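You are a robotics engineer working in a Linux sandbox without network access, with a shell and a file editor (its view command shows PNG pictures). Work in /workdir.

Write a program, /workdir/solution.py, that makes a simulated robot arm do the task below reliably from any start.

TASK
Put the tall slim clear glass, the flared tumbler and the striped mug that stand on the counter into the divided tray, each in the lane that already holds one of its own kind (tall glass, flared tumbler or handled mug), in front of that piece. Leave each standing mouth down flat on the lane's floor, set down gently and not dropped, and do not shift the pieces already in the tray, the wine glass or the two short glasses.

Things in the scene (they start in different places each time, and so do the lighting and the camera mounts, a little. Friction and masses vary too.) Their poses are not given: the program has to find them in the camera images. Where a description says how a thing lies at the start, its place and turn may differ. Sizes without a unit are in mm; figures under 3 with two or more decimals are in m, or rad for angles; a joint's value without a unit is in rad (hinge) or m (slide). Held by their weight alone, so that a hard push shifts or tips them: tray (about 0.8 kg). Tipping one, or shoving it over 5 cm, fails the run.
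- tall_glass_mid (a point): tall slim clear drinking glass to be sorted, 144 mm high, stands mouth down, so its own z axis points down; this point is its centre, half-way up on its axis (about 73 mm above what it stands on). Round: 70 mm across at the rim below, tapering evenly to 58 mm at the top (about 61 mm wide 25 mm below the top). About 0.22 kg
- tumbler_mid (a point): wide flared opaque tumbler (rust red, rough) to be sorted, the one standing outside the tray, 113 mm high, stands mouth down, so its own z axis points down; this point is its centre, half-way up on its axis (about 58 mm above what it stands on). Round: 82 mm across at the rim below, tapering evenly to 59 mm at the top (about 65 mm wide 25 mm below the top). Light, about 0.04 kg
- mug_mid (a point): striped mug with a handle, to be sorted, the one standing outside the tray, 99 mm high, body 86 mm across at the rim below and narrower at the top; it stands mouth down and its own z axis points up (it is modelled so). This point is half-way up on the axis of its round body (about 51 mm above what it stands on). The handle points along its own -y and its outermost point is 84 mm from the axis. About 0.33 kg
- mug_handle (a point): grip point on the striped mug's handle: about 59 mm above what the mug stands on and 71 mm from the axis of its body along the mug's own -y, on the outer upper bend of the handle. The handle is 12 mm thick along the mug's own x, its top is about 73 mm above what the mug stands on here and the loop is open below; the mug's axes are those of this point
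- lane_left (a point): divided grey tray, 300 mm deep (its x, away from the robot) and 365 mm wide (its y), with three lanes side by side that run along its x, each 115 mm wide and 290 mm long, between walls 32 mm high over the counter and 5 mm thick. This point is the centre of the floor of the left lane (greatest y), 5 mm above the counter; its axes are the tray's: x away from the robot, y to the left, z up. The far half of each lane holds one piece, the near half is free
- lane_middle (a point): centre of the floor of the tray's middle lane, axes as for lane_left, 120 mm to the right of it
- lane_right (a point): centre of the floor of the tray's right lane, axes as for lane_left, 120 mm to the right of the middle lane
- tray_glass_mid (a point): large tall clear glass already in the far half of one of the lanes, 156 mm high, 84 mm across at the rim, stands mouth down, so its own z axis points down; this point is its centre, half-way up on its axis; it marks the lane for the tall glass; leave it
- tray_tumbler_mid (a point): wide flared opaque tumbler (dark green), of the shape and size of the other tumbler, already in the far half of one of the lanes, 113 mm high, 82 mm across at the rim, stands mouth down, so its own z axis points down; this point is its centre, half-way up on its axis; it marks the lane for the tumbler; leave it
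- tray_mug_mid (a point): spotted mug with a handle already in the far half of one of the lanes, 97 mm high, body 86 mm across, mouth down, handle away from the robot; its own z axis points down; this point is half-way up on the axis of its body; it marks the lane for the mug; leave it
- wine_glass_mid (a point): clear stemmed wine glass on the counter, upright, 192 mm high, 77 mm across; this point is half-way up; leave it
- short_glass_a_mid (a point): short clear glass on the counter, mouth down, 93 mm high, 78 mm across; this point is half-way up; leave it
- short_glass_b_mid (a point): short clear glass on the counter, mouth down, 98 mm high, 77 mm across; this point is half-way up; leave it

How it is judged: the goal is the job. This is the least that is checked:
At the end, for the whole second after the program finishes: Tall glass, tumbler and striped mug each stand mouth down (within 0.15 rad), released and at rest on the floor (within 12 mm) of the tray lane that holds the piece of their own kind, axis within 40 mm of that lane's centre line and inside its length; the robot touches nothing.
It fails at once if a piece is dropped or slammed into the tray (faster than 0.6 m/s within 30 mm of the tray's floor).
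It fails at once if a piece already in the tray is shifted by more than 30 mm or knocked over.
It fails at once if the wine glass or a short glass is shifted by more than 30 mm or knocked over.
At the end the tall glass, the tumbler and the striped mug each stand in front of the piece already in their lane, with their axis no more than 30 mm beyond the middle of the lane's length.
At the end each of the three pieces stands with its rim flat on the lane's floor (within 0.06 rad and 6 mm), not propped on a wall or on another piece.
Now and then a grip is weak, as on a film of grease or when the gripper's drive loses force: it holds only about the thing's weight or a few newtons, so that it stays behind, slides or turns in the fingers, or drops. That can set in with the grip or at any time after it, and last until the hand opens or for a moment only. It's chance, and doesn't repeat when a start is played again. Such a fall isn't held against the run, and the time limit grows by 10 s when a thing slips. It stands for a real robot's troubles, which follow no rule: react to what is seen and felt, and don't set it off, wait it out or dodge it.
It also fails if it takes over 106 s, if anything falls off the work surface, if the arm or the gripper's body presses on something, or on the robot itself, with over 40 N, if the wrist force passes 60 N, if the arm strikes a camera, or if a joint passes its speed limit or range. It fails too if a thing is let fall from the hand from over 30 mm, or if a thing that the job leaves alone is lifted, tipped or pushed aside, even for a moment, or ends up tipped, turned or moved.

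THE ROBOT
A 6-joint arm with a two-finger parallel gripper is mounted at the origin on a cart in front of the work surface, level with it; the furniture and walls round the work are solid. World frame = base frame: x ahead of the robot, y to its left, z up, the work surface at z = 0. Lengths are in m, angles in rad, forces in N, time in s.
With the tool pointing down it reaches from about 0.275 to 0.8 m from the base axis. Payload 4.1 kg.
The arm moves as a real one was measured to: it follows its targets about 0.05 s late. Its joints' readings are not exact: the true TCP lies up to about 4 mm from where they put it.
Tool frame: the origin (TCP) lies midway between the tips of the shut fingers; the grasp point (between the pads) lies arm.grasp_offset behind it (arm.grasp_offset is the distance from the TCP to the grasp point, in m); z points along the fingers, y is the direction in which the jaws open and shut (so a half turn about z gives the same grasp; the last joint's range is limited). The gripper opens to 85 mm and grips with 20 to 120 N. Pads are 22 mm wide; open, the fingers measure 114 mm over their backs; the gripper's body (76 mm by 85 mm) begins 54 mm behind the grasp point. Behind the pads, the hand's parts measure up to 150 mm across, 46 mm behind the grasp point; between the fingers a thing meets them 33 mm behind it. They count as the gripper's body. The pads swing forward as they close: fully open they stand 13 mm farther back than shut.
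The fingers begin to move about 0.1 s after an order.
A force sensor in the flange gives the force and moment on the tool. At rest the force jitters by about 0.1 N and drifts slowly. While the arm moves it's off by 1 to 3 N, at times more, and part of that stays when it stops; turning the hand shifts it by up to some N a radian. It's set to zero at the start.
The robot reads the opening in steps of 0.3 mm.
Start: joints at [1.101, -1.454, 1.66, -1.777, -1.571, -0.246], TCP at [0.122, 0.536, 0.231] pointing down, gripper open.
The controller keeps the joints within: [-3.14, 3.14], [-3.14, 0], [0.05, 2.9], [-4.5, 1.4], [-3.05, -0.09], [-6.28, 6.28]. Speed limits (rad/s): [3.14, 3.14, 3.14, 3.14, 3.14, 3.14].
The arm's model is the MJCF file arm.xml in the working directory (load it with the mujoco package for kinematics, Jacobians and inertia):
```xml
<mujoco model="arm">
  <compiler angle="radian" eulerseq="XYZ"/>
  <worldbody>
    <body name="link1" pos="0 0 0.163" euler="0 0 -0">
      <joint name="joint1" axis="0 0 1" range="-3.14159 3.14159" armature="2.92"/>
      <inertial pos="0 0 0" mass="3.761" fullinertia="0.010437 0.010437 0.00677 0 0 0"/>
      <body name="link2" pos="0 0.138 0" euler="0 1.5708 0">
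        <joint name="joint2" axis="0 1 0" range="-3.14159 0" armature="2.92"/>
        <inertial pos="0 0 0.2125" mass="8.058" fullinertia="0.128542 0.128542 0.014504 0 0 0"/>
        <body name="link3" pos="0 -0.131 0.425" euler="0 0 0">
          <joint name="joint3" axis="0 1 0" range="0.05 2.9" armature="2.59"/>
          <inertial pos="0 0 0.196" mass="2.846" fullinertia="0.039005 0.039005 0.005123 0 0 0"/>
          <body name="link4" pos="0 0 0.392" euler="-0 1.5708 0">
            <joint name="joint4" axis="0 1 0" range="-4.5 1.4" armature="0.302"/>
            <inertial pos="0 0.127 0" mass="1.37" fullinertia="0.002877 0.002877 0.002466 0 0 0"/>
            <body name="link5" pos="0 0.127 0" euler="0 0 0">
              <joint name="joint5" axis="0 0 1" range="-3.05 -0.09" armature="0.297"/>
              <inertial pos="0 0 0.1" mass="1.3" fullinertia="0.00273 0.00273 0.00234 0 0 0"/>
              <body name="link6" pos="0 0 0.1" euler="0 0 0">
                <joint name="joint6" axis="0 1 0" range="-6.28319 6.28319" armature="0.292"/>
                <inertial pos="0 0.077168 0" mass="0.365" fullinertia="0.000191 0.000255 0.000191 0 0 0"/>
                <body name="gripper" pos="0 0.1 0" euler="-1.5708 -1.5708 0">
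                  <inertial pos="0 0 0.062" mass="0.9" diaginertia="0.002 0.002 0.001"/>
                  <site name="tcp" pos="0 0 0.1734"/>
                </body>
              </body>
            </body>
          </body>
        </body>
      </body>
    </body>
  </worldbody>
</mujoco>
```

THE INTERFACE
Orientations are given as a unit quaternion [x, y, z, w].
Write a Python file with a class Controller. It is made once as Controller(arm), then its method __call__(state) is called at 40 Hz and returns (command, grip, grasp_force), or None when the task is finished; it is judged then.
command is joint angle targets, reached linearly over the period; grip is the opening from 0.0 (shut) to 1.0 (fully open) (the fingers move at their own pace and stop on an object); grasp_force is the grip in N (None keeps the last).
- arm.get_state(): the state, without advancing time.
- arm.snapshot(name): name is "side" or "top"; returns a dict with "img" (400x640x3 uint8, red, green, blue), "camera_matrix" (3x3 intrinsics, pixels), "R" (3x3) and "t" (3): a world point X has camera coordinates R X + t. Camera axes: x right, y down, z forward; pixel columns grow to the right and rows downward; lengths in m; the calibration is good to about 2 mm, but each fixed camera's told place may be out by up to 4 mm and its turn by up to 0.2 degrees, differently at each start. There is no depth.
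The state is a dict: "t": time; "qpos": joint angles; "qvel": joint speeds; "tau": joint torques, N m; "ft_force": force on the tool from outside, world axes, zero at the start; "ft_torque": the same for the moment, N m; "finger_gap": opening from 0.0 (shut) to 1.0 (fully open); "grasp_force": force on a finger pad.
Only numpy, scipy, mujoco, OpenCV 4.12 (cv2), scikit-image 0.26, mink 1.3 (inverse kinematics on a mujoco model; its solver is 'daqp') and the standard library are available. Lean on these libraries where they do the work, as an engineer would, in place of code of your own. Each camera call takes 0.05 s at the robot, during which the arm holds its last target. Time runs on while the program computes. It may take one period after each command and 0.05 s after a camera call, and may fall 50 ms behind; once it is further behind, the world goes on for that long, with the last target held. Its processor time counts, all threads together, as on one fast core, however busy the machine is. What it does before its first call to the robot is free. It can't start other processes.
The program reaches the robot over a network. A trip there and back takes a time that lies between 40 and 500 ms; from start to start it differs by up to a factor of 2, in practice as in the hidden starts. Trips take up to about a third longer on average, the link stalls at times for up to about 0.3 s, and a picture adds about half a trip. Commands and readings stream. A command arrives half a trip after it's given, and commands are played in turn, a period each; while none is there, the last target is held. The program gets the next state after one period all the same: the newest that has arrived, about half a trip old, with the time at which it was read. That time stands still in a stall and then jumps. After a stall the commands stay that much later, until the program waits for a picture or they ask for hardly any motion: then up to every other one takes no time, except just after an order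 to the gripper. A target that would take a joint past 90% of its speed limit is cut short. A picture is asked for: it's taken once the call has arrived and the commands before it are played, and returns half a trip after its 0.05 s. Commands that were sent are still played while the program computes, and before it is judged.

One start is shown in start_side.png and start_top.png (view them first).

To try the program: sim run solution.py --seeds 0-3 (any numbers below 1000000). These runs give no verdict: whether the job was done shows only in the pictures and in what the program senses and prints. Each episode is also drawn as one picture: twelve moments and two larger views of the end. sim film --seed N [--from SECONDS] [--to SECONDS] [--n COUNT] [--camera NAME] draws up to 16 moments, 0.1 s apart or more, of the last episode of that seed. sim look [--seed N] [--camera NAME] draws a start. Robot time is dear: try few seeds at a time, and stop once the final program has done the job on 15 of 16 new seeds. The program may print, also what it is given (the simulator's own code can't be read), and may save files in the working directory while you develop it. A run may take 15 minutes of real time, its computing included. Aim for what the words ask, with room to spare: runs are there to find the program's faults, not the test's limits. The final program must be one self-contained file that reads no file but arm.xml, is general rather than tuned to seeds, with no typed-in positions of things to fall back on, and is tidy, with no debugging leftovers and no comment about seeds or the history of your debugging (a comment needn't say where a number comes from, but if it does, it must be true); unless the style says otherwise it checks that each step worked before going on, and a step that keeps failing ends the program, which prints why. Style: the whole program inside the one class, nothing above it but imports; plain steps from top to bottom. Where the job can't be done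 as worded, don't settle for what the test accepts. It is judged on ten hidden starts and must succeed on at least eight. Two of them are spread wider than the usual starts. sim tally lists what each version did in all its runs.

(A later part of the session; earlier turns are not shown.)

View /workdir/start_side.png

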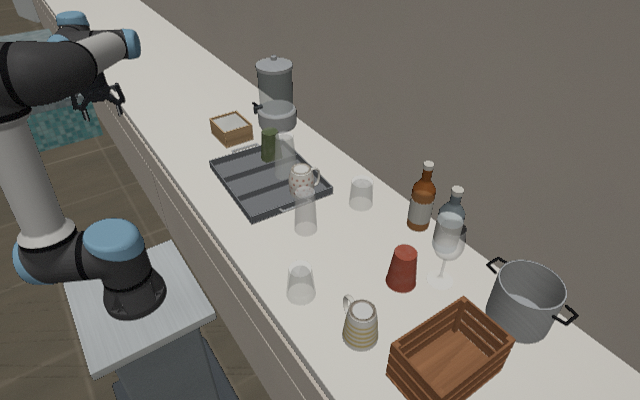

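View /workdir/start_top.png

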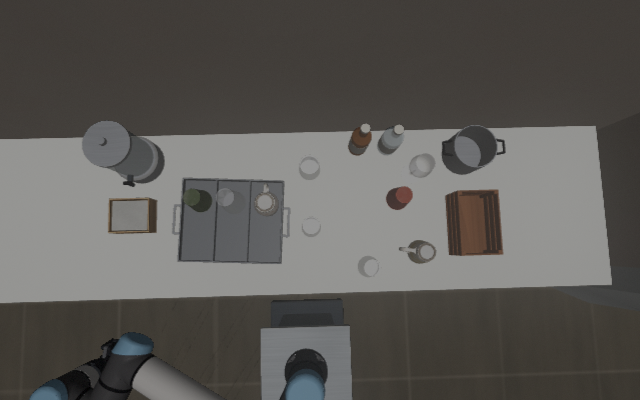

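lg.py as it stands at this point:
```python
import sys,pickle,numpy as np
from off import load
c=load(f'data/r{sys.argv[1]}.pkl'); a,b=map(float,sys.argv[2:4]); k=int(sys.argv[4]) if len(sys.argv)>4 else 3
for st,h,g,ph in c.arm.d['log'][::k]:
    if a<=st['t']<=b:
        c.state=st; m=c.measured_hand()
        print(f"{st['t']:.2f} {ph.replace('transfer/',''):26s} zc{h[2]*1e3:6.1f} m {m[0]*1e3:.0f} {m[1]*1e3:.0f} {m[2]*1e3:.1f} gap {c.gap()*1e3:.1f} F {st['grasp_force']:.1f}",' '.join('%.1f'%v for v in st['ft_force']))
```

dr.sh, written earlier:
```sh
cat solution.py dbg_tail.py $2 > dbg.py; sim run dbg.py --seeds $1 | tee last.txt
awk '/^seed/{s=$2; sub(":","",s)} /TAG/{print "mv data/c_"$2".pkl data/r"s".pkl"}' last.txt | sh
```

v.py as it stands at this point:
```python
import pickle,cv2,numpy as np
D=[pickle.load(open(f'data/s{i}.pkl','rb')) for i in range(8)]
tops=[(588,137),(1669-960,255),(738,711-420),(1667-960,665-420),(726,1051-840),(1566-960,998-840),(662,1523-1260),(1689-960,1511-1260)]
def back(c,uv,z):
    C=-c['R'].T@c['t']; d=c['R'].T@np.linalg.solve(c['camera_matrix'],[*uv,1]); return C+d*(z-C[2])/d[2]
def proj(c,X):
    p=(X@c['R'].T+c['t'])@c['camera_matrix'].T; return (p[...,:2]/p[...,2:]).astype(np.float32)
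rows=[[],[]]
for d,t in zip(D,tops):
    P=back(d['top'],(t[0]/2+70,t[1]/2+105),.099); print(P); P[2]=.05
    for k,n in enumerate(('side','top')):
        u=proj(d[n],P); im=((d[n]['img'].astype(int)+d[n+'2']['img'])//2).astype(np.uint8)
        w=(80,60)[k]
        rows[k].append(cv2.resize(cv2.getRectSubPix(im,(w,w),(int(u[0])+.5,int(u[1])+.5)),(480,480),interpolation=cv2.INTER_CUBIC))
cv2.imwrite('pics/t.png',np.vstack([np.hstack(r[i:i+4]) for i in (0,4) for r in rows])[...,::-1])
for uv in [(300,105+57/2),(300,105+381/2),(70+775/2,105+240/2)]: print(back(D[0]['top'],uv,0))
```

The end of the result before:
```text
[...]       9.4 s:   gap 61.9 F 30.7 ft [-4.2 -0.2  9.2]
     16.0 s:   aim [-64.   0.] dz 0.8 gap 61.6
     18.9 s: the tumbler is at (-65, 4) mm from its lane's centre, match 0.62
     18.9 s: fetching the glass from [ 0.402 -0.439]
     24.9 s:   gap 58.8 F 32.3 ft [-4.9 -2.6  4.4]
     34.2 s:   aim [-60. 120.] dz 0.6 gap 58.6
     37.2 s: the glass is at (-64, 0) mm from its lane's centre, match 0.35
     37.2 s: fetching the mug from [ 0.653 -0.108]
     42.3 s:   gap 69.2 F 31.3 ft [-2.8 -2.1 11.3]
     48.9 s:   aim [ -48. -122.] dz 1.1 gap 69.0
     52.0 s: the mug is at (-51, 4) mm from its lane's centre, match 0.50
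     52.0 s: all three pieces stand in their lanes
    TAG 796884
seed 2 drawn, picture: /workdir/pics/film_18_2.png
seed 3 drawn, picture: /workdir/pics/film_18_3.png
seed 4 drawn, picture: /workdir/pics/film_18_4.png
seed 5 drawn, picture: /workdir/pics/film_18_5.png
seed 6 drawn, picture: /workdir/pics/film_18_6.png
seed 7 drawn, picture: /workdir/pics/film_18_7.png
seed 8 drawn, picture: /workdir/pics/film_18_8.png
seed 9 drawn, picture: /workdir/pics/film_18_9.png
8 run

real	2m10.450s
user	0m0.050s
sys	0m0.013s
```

```bash
cd /workdir; cat > ends.py <<'E'
import sys,pickle,cv2,numpy as np
T=[]
for s in sys.argv[1:]:
    d=pickle.load(open(f'data/r{s}.pkl','rb')); a,b=d['shots'][-2][1]['img'],d['shots'][-1][1]['img']
    T.append(cv2.putText(np.hstack([cv2.resize(a[100:330,190:450],(452,400),interpolation=cv2.INTER_CUBIC),cv2.resize(b[130:310,160:400],(533,400),interpolation=cv2.INTER_CUBIC)]),s,(5,25),0,.8,(255,0,0),2))
if len(T)%2: T.append(T[0]*0)
cv2.imwrite('pics/t.png',np.vstack([np.hstack(T[i:i+2]) for i in range(0,len(T),2)])[...,::-1])
E
python ends.py 2 3 4 5 6 7 8 9; cp pics/t.png pics/t0.png
cat > inj.py <<'E'

_B2=Controller
class Controller(_B2):
    """Test harness: lets go of each piece once, somewhere along its way."""
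    drop=-100; hit=()
    def carry(s,name,route):
        if name not in s.hit:
            s.hit+=(name,); rng=np.random.default_rng(int(abs(route[0,0])*1e7)); s.drop=int(40+rng.uniform(0.15,1)*len(route)*2)
        return (yield from super().carry(name,route))
    def __call__(s,st):
        r=super().__call__(st); s.drop-=1
        if s.drop==0: s.say(f"  INJECT at {np.round(s.to_tray(s.hand)*1e3)}")
        if r and -9<s.drop<=0: r=(r[0],min(1,(s.held_gap+.008)/.085),r[2])
        return r
E
sh dr.sh 10-14 inj.py | grep -v "gap\|drawn"; python ends.py 10 11 12 13 14
```

View /workdir/pics/t0.png

View /workdir/pics/t.png

```text
seed 10: ran (19.91 s, 3.71 s of it while the program computed)
  peaks (forces smoothed over 0.04 s; joint_speed as a share of its limit): {'wrist_N': 10.81, 'joint_speed': 0.35}
  printed:
      0.0 s: fetching the glass from [ 0.452 -0.089]
     11.1 s:   INJECT at [ -80. -108.]
     11.5 s: the glass slipped
    Stopped at 17.9 s: the glass is not standing where the hand left it
    TAG 614019
seed 11: ran (18.25 s, 2.98 s of it while the program computed)
  peaks (forces smoothed over 0.04 s; joint_speed as a share of its limit): {'wrist_N': 53.55, 'joint_speed': 0.34}
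  printed:
      0.0 s: fetching the tumbler from [ 0.593 -0.248]
     13.3 s:   INJECT at [-80.  49.]
     13.8 s: the tumbler slipped
    Stopped at 16.8 s: the arm does not come to its target
    TAG 059592
seed 12: ran (16.11 s, 2.98 s of it while the program computed)
  peaks (forces smoothed over 0.04 s; joint_speed as a share of its limit): {'wrist_N': 7.9, 'joint_speed': 0.33}
  printed:
      0.0 s: fetching the glass from [ 0.534 -0.021]
      9.7 s:   INJECT at [ -54. -195.]
     10.1 s: the glass slipped
    Stopped at 14.3 s: the glass is not standing where the hand left it
    TAG 419218
seed 13: stopped at 40.35 s: the force at the wrist passed 60 N (40.35 s, 5.0 s of it while the program computed)
  peaks (forces smoothed over 0.04 s; joint_speed as a share of its limit): {'wrist_N': 60.01, 'joint_speed': 0.84}
  printed:
      0.0 s: fetching the glass from [ 0.545 -0.259]
     11.9 s:   INJECT at [-226. -118.]
     12.4 s: the glass slipped
     16.1 s: the glass is at (-234, -211) mm from its lane's centre, match 0.49
     16.1 s: fetching the glass from [0.374 0.086]
     31.8 s: the glass is at (-63, 1) mm from its lane's centre, match 0.34
     31.8 s: fetching the mug from [ 0.547 -0.146]
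     39.5 s:   INJECT at [ -47. -120.]
     40.2 s: the mug did not meet the floor where expected
seed 14: stopped at 12.71 s: the force at the wrist passed 60 N (12.71 s, 3.87 s of it while the program computed)
  peaks (forces smoothed over 0.04 s; joint_speed as a share of its limit): {'wrist_N': 63.72, 'joint_speed': 0.33}
  printed:
      0.0 s: fetching the glass from [ 0.536 -0.174]
     11.9 s:   INJECT at [-80.  -0.]
     12.6 s: the glass did not meet the floor where expected
5 run
Traceback (most recent call last):
  File "/workdir/ends.py", line 4, in <module>
    d=pickle.load(open(f'data/r{s}.pkl','rb')); a,b=d['shots'][-2][1]['img'],d['shots'][-1][1]['img']
                  ~~~~^^^^^^^^^^^^^^^^^^^^^^^
FileNotFoundError: [Errno 2] No such file or directory: 'data/r13.pkl'
```

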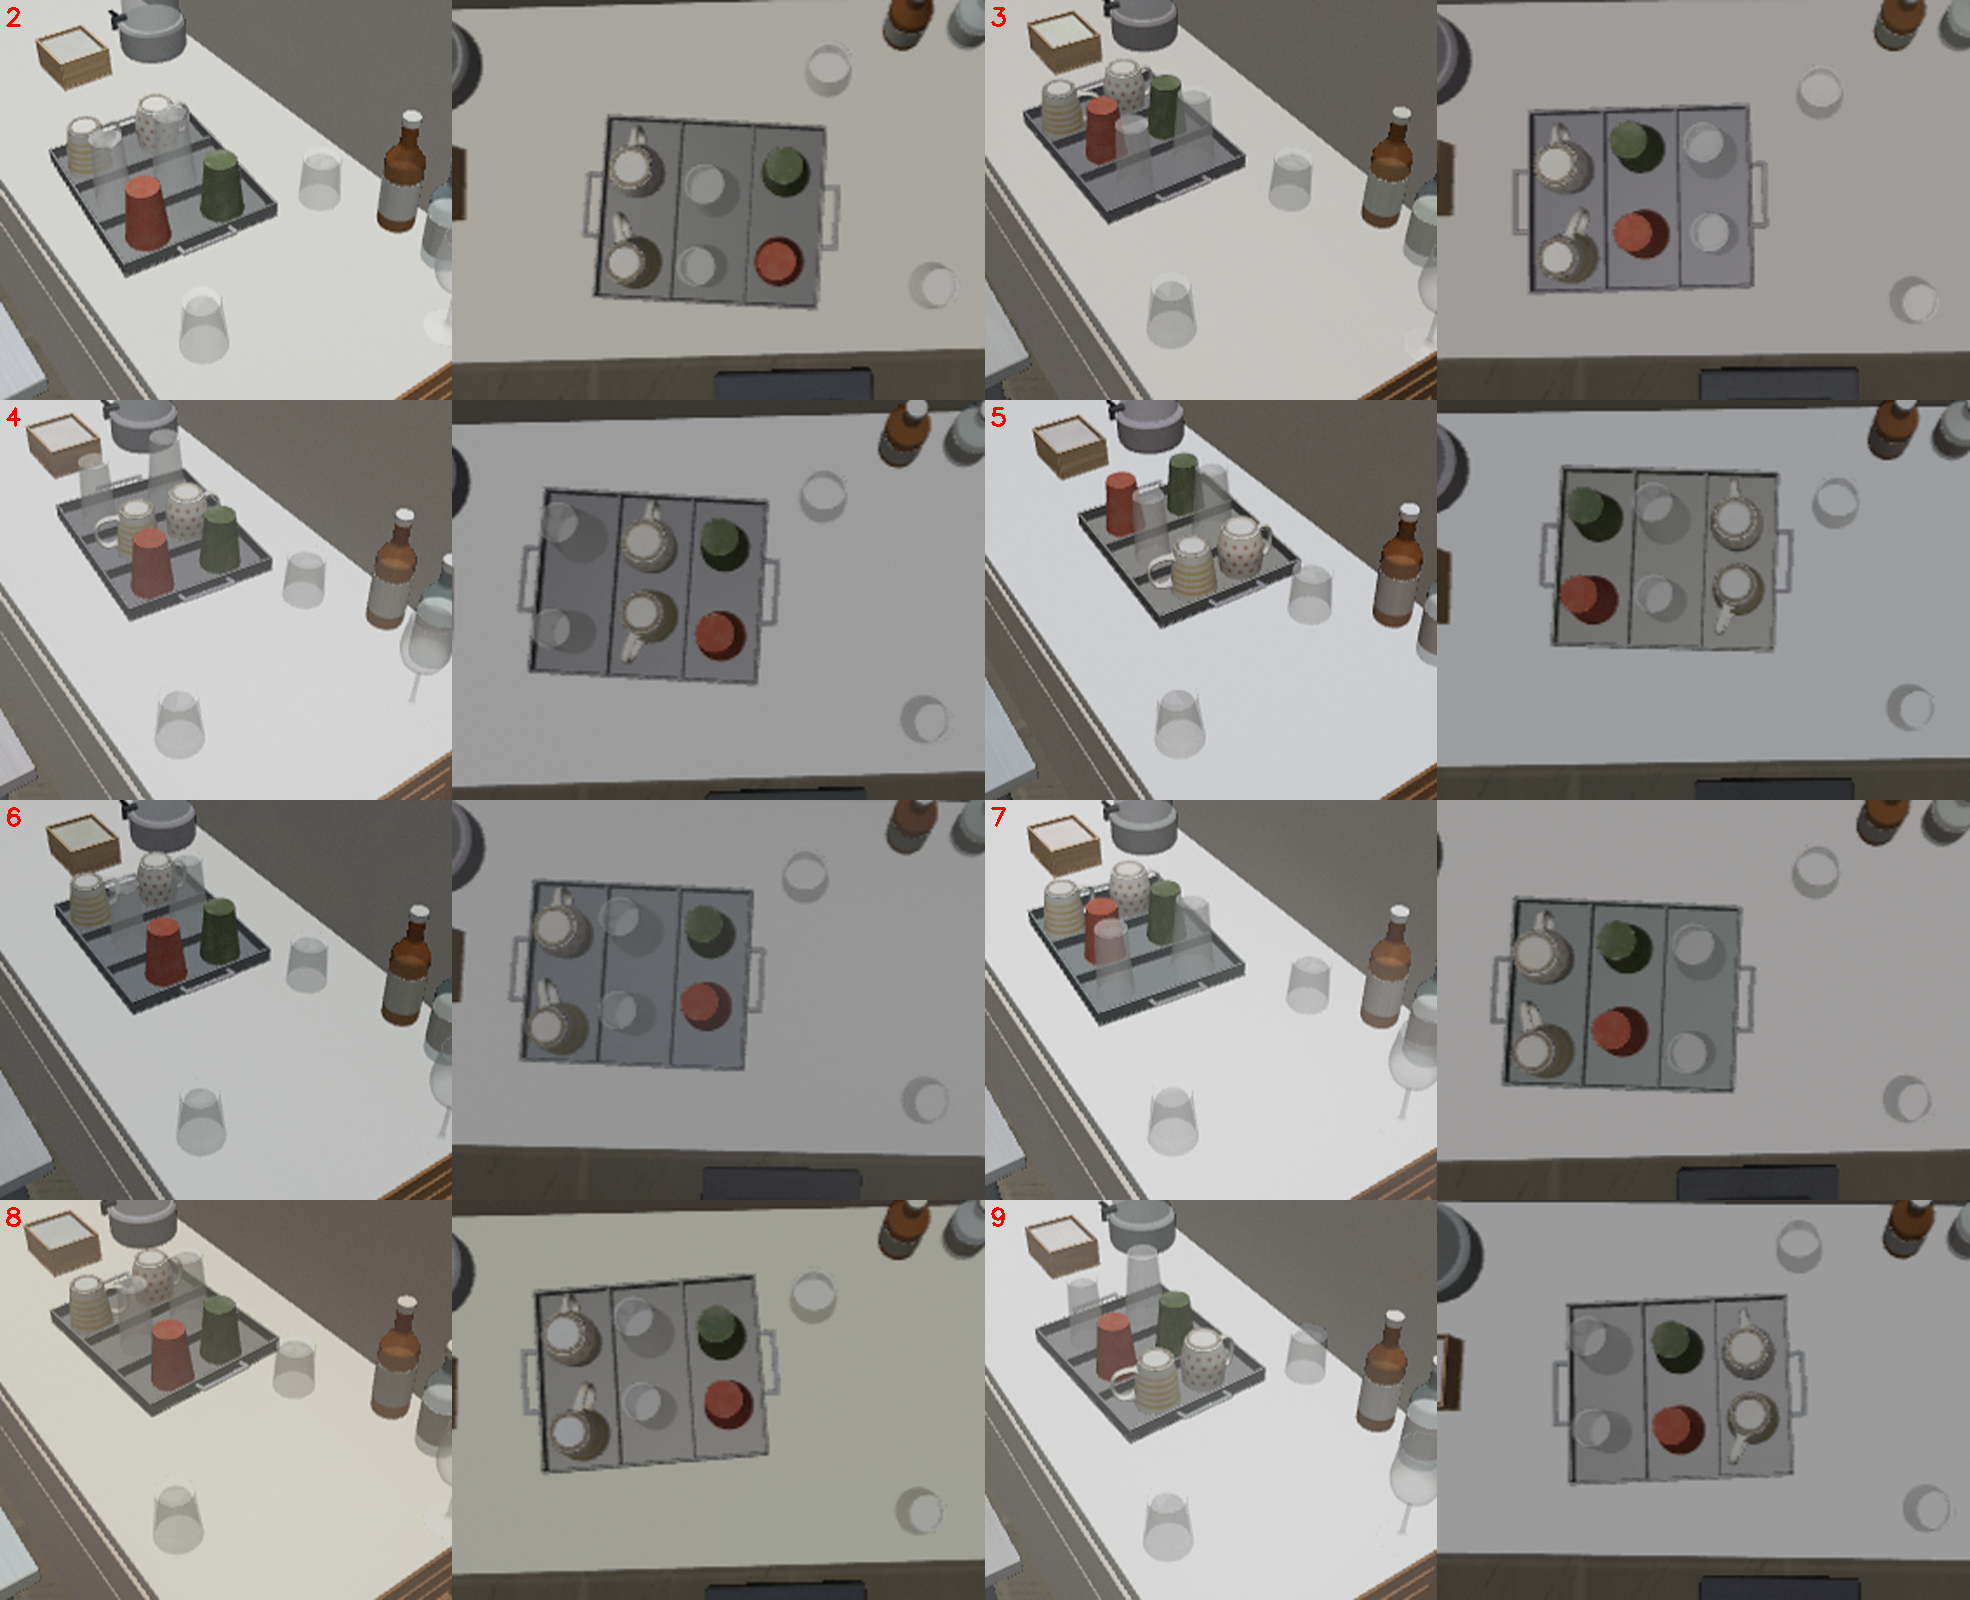

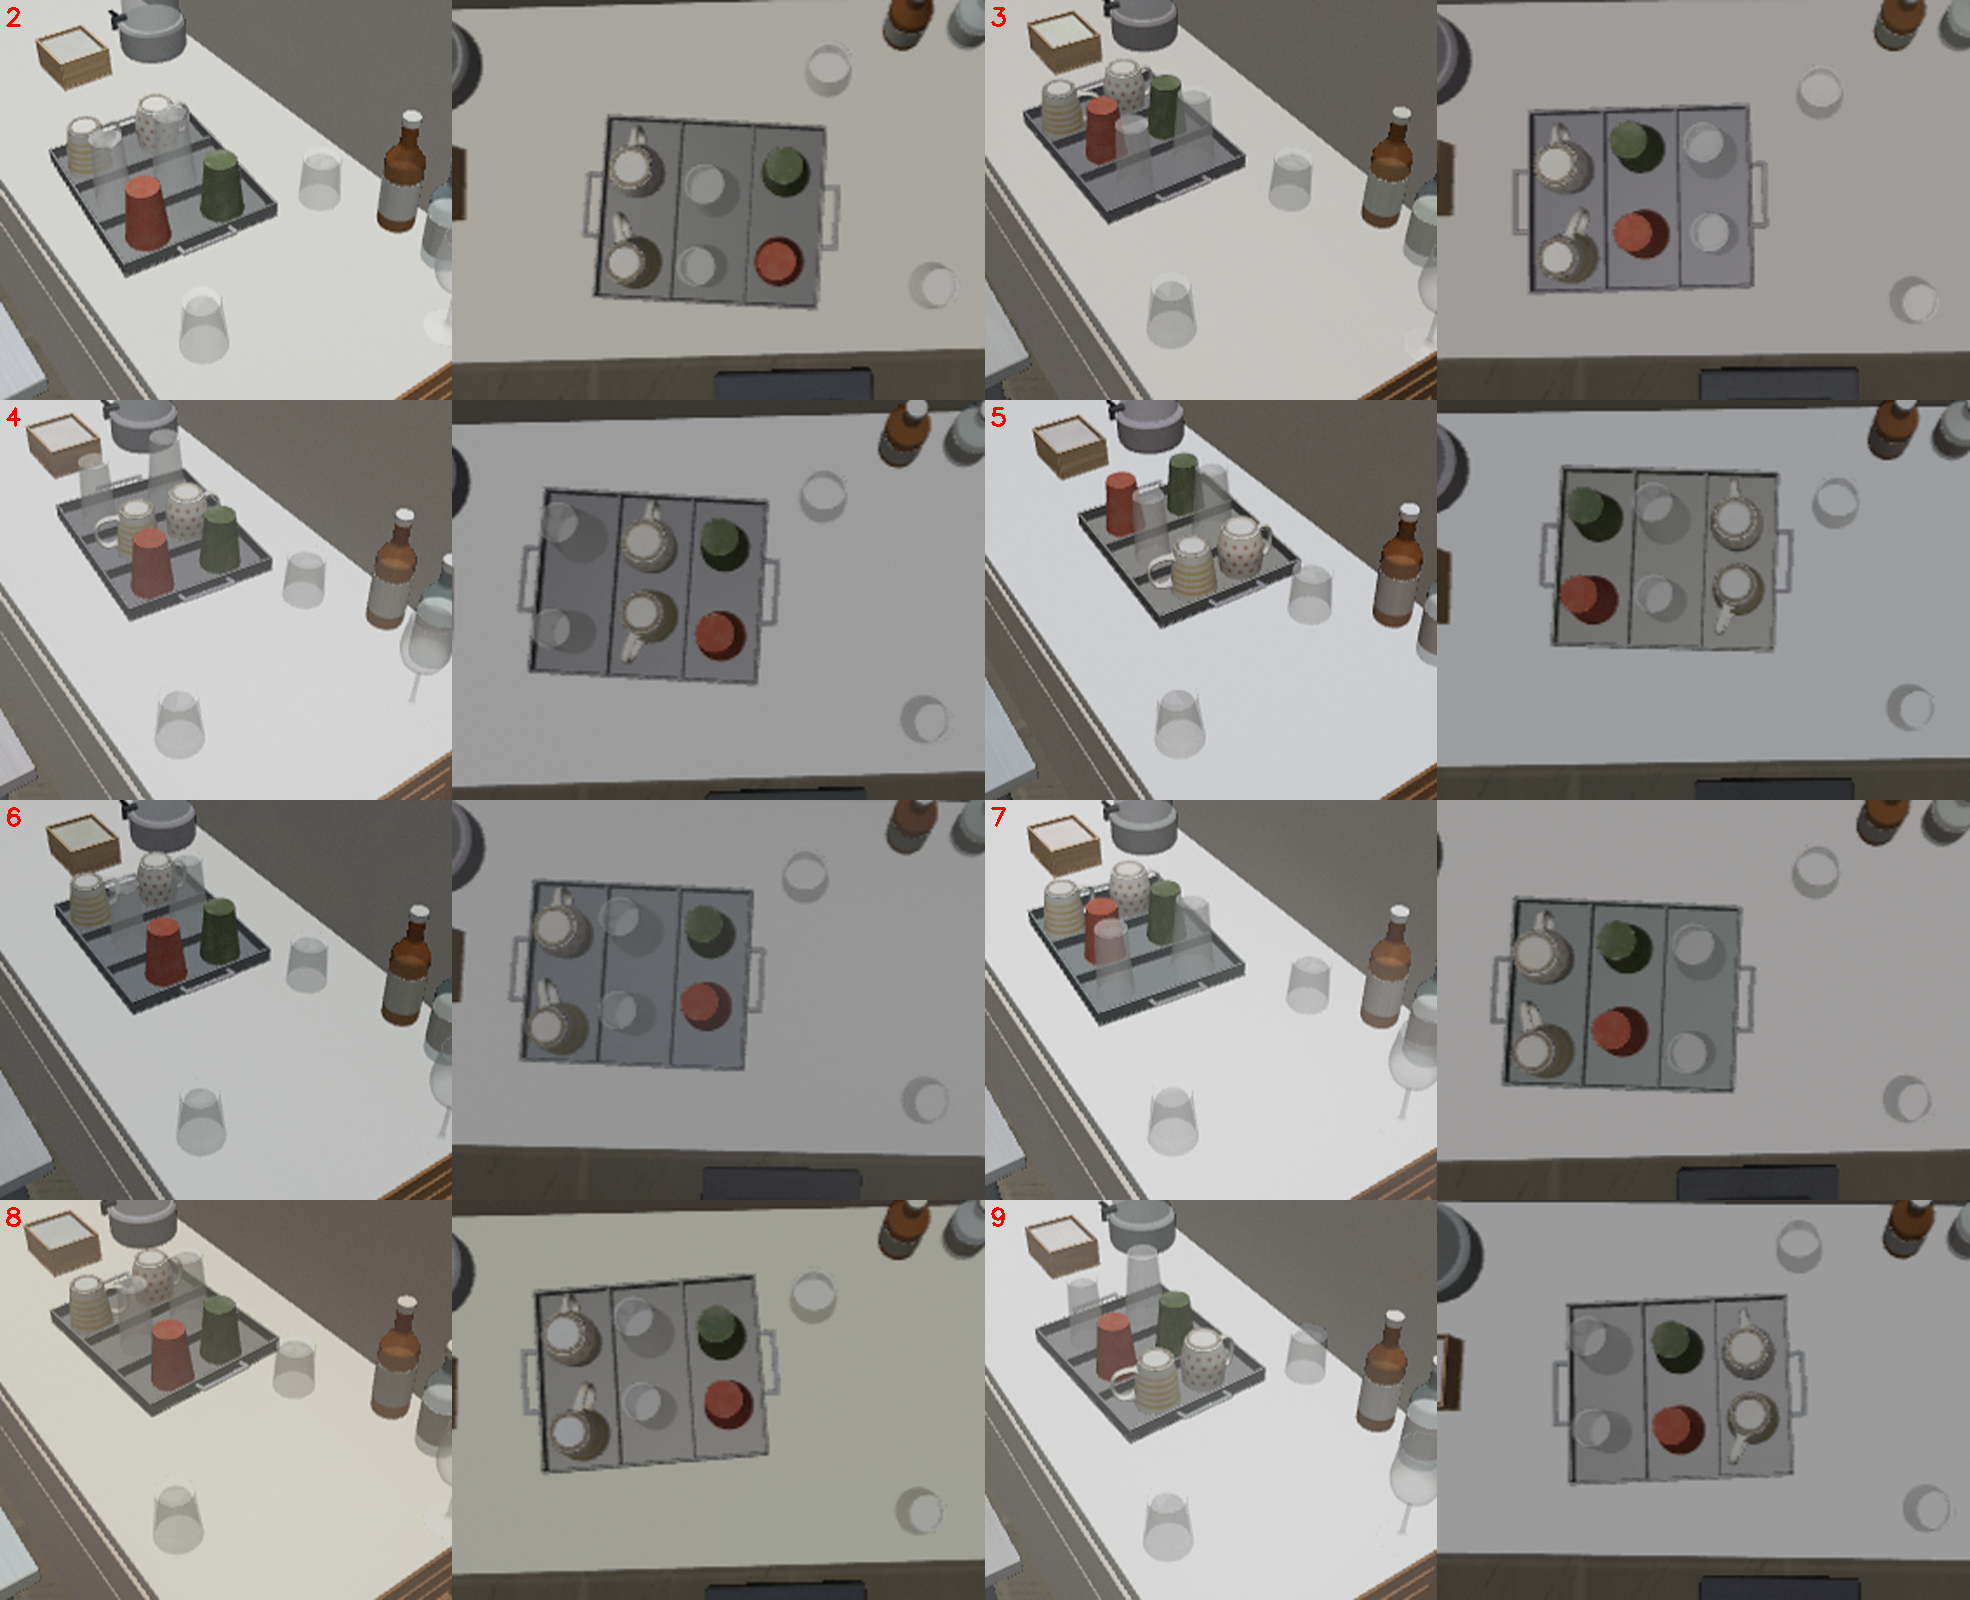

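```bash
cd /workdir; python ends.py 10 12; python lg.py 11 13.3 14.6 2; sim film --seed 11 --from 13.3 --to 14.4 --n 12; sim film --seed 10 --from 11.2 --to 14 --n 16
```

View /workdir/pics/t.png

```text
13.33 carry/carry/move           zc 144.0 m 420 273 143.8 gap 62.4 F 32.7 -2.4 -2.2 -0.8
13.38 carry/carry/move           zc 144.0 m 422 280 143.9 gap 62.4 F 32.7 -1.2 0.0 -0.6
13.43 carry/carry/move           zc 144.0 m 425 289 144.0 gap 62.4 F 32.7 0.0 1.1 -0.7
13.47 carry/carry/move           zc 144.0 m 427 298 144.1 gap 62.4 F 32.7 -1.3 1.3 -0.4
13.53 carry/carry/move           zc 144.0 m 429 309 144.0 gap 62.4 F 32.7 -1.3 0.4 0.5
13.56 carry/carry/move           zc 144.0 m 429 316 144.0 gap 62.4 F 32.7 -1.3 0.3 0.2
13.63 carry/carry/move           zc 144.0 m 430 330 143.9 gap 64.9 F 0.2 -1.5 0.5 -0.0
13.66 carry/carry/move           zc 144.0 m 430 335 143.9 gap 68.4 F 0.0 -0.9 0.3 0.4
13.72 carry/carry/move           zc 144.0 m 430 349 144.0 gap 70.6 F 0.6 -0.9 1.2 -0.6
13.77 carry/carry/move           zc 144.0 m 430 357 144.0 gap 70.6 F 0.0 -1.3 1.8 0.3
13.82 rescue/settle              zc 144.0 m 429 367 144.0 gap 70.6 F 0.0 -1.7 2.2 0.1
13.87 rescue/settle              zc 144.0 m 429 374 144.0 gap 67.3 F 0.0 -1.1 1.9 0.1
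13.93 rescue/settle              zc 144.0 m 428 381 144.0 gap 58.8 F 2.8 -1.0 4.1 5.9
13.97 rescue/settle              zc 144.0 m 428 384 144.6 gap 52.8 F 6.8 -0.6 5.8 14.4
14.03 rescue/settle              zc 144.0 m 429 386 145.7 gap 44.1 F 12.4 -1.2 8.2 27.4
14.07 rescue/settle              zc 144.0 m 429 387 146.7 gap 36.7 F 17.0 -1.2 8.8 37.6
14.12 rescue/settle              zc 144.0 m 430 388 147.7 gap 29.0 F 20.5 -1.5 9.2 45.1
14.18 rescue/settle              zc 144.0 m 430 388 148.5 gap 21.6 F 23.2 -1.6 8.8 51.5
14.22 rescue/settle              zc 144.0 m 430 388 149.1 gap 14.0 F 31.2 -1.8 8.1 56.1
14.28 rescue/settle              zc 144.0 m 430 388 149.3 gap 12.6 F 41.5 -1.7 7.6 53.3
14.32 rescue/settle              zc 144.0 m 430 388 149.3 gap 12.6 F 41.5 -1.9 7.6 53.3
14.37 rescue/settle              zc 144.0 m 430 388 149.3 gap 12.6 F 41.4 -1.8 7.5 53.2
14.43 rescue/settle              zc 144.0 m 430 388 149.3 gap 12.6 F 41.4 -2.0 7.6 53.1
14.47 rescue/settle              zc 144.0 m 430 388 149.3 gap 12.6 F 41.4 -1.7 7.8 53.2
14.53 rescue/settle              zc 144.0 m 430 388 149.3 gap 12.6 F 41.4 -1.8 7.7 53.5
14.57 rescue/settle              zc 144.0 m 430 388 149.3 gap 12.6 F 41.4 -2.0 7.5 53.2
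picture: /workdir/pics/part_0_11.png
picture: /workdir/pics/part_1_10.png
```

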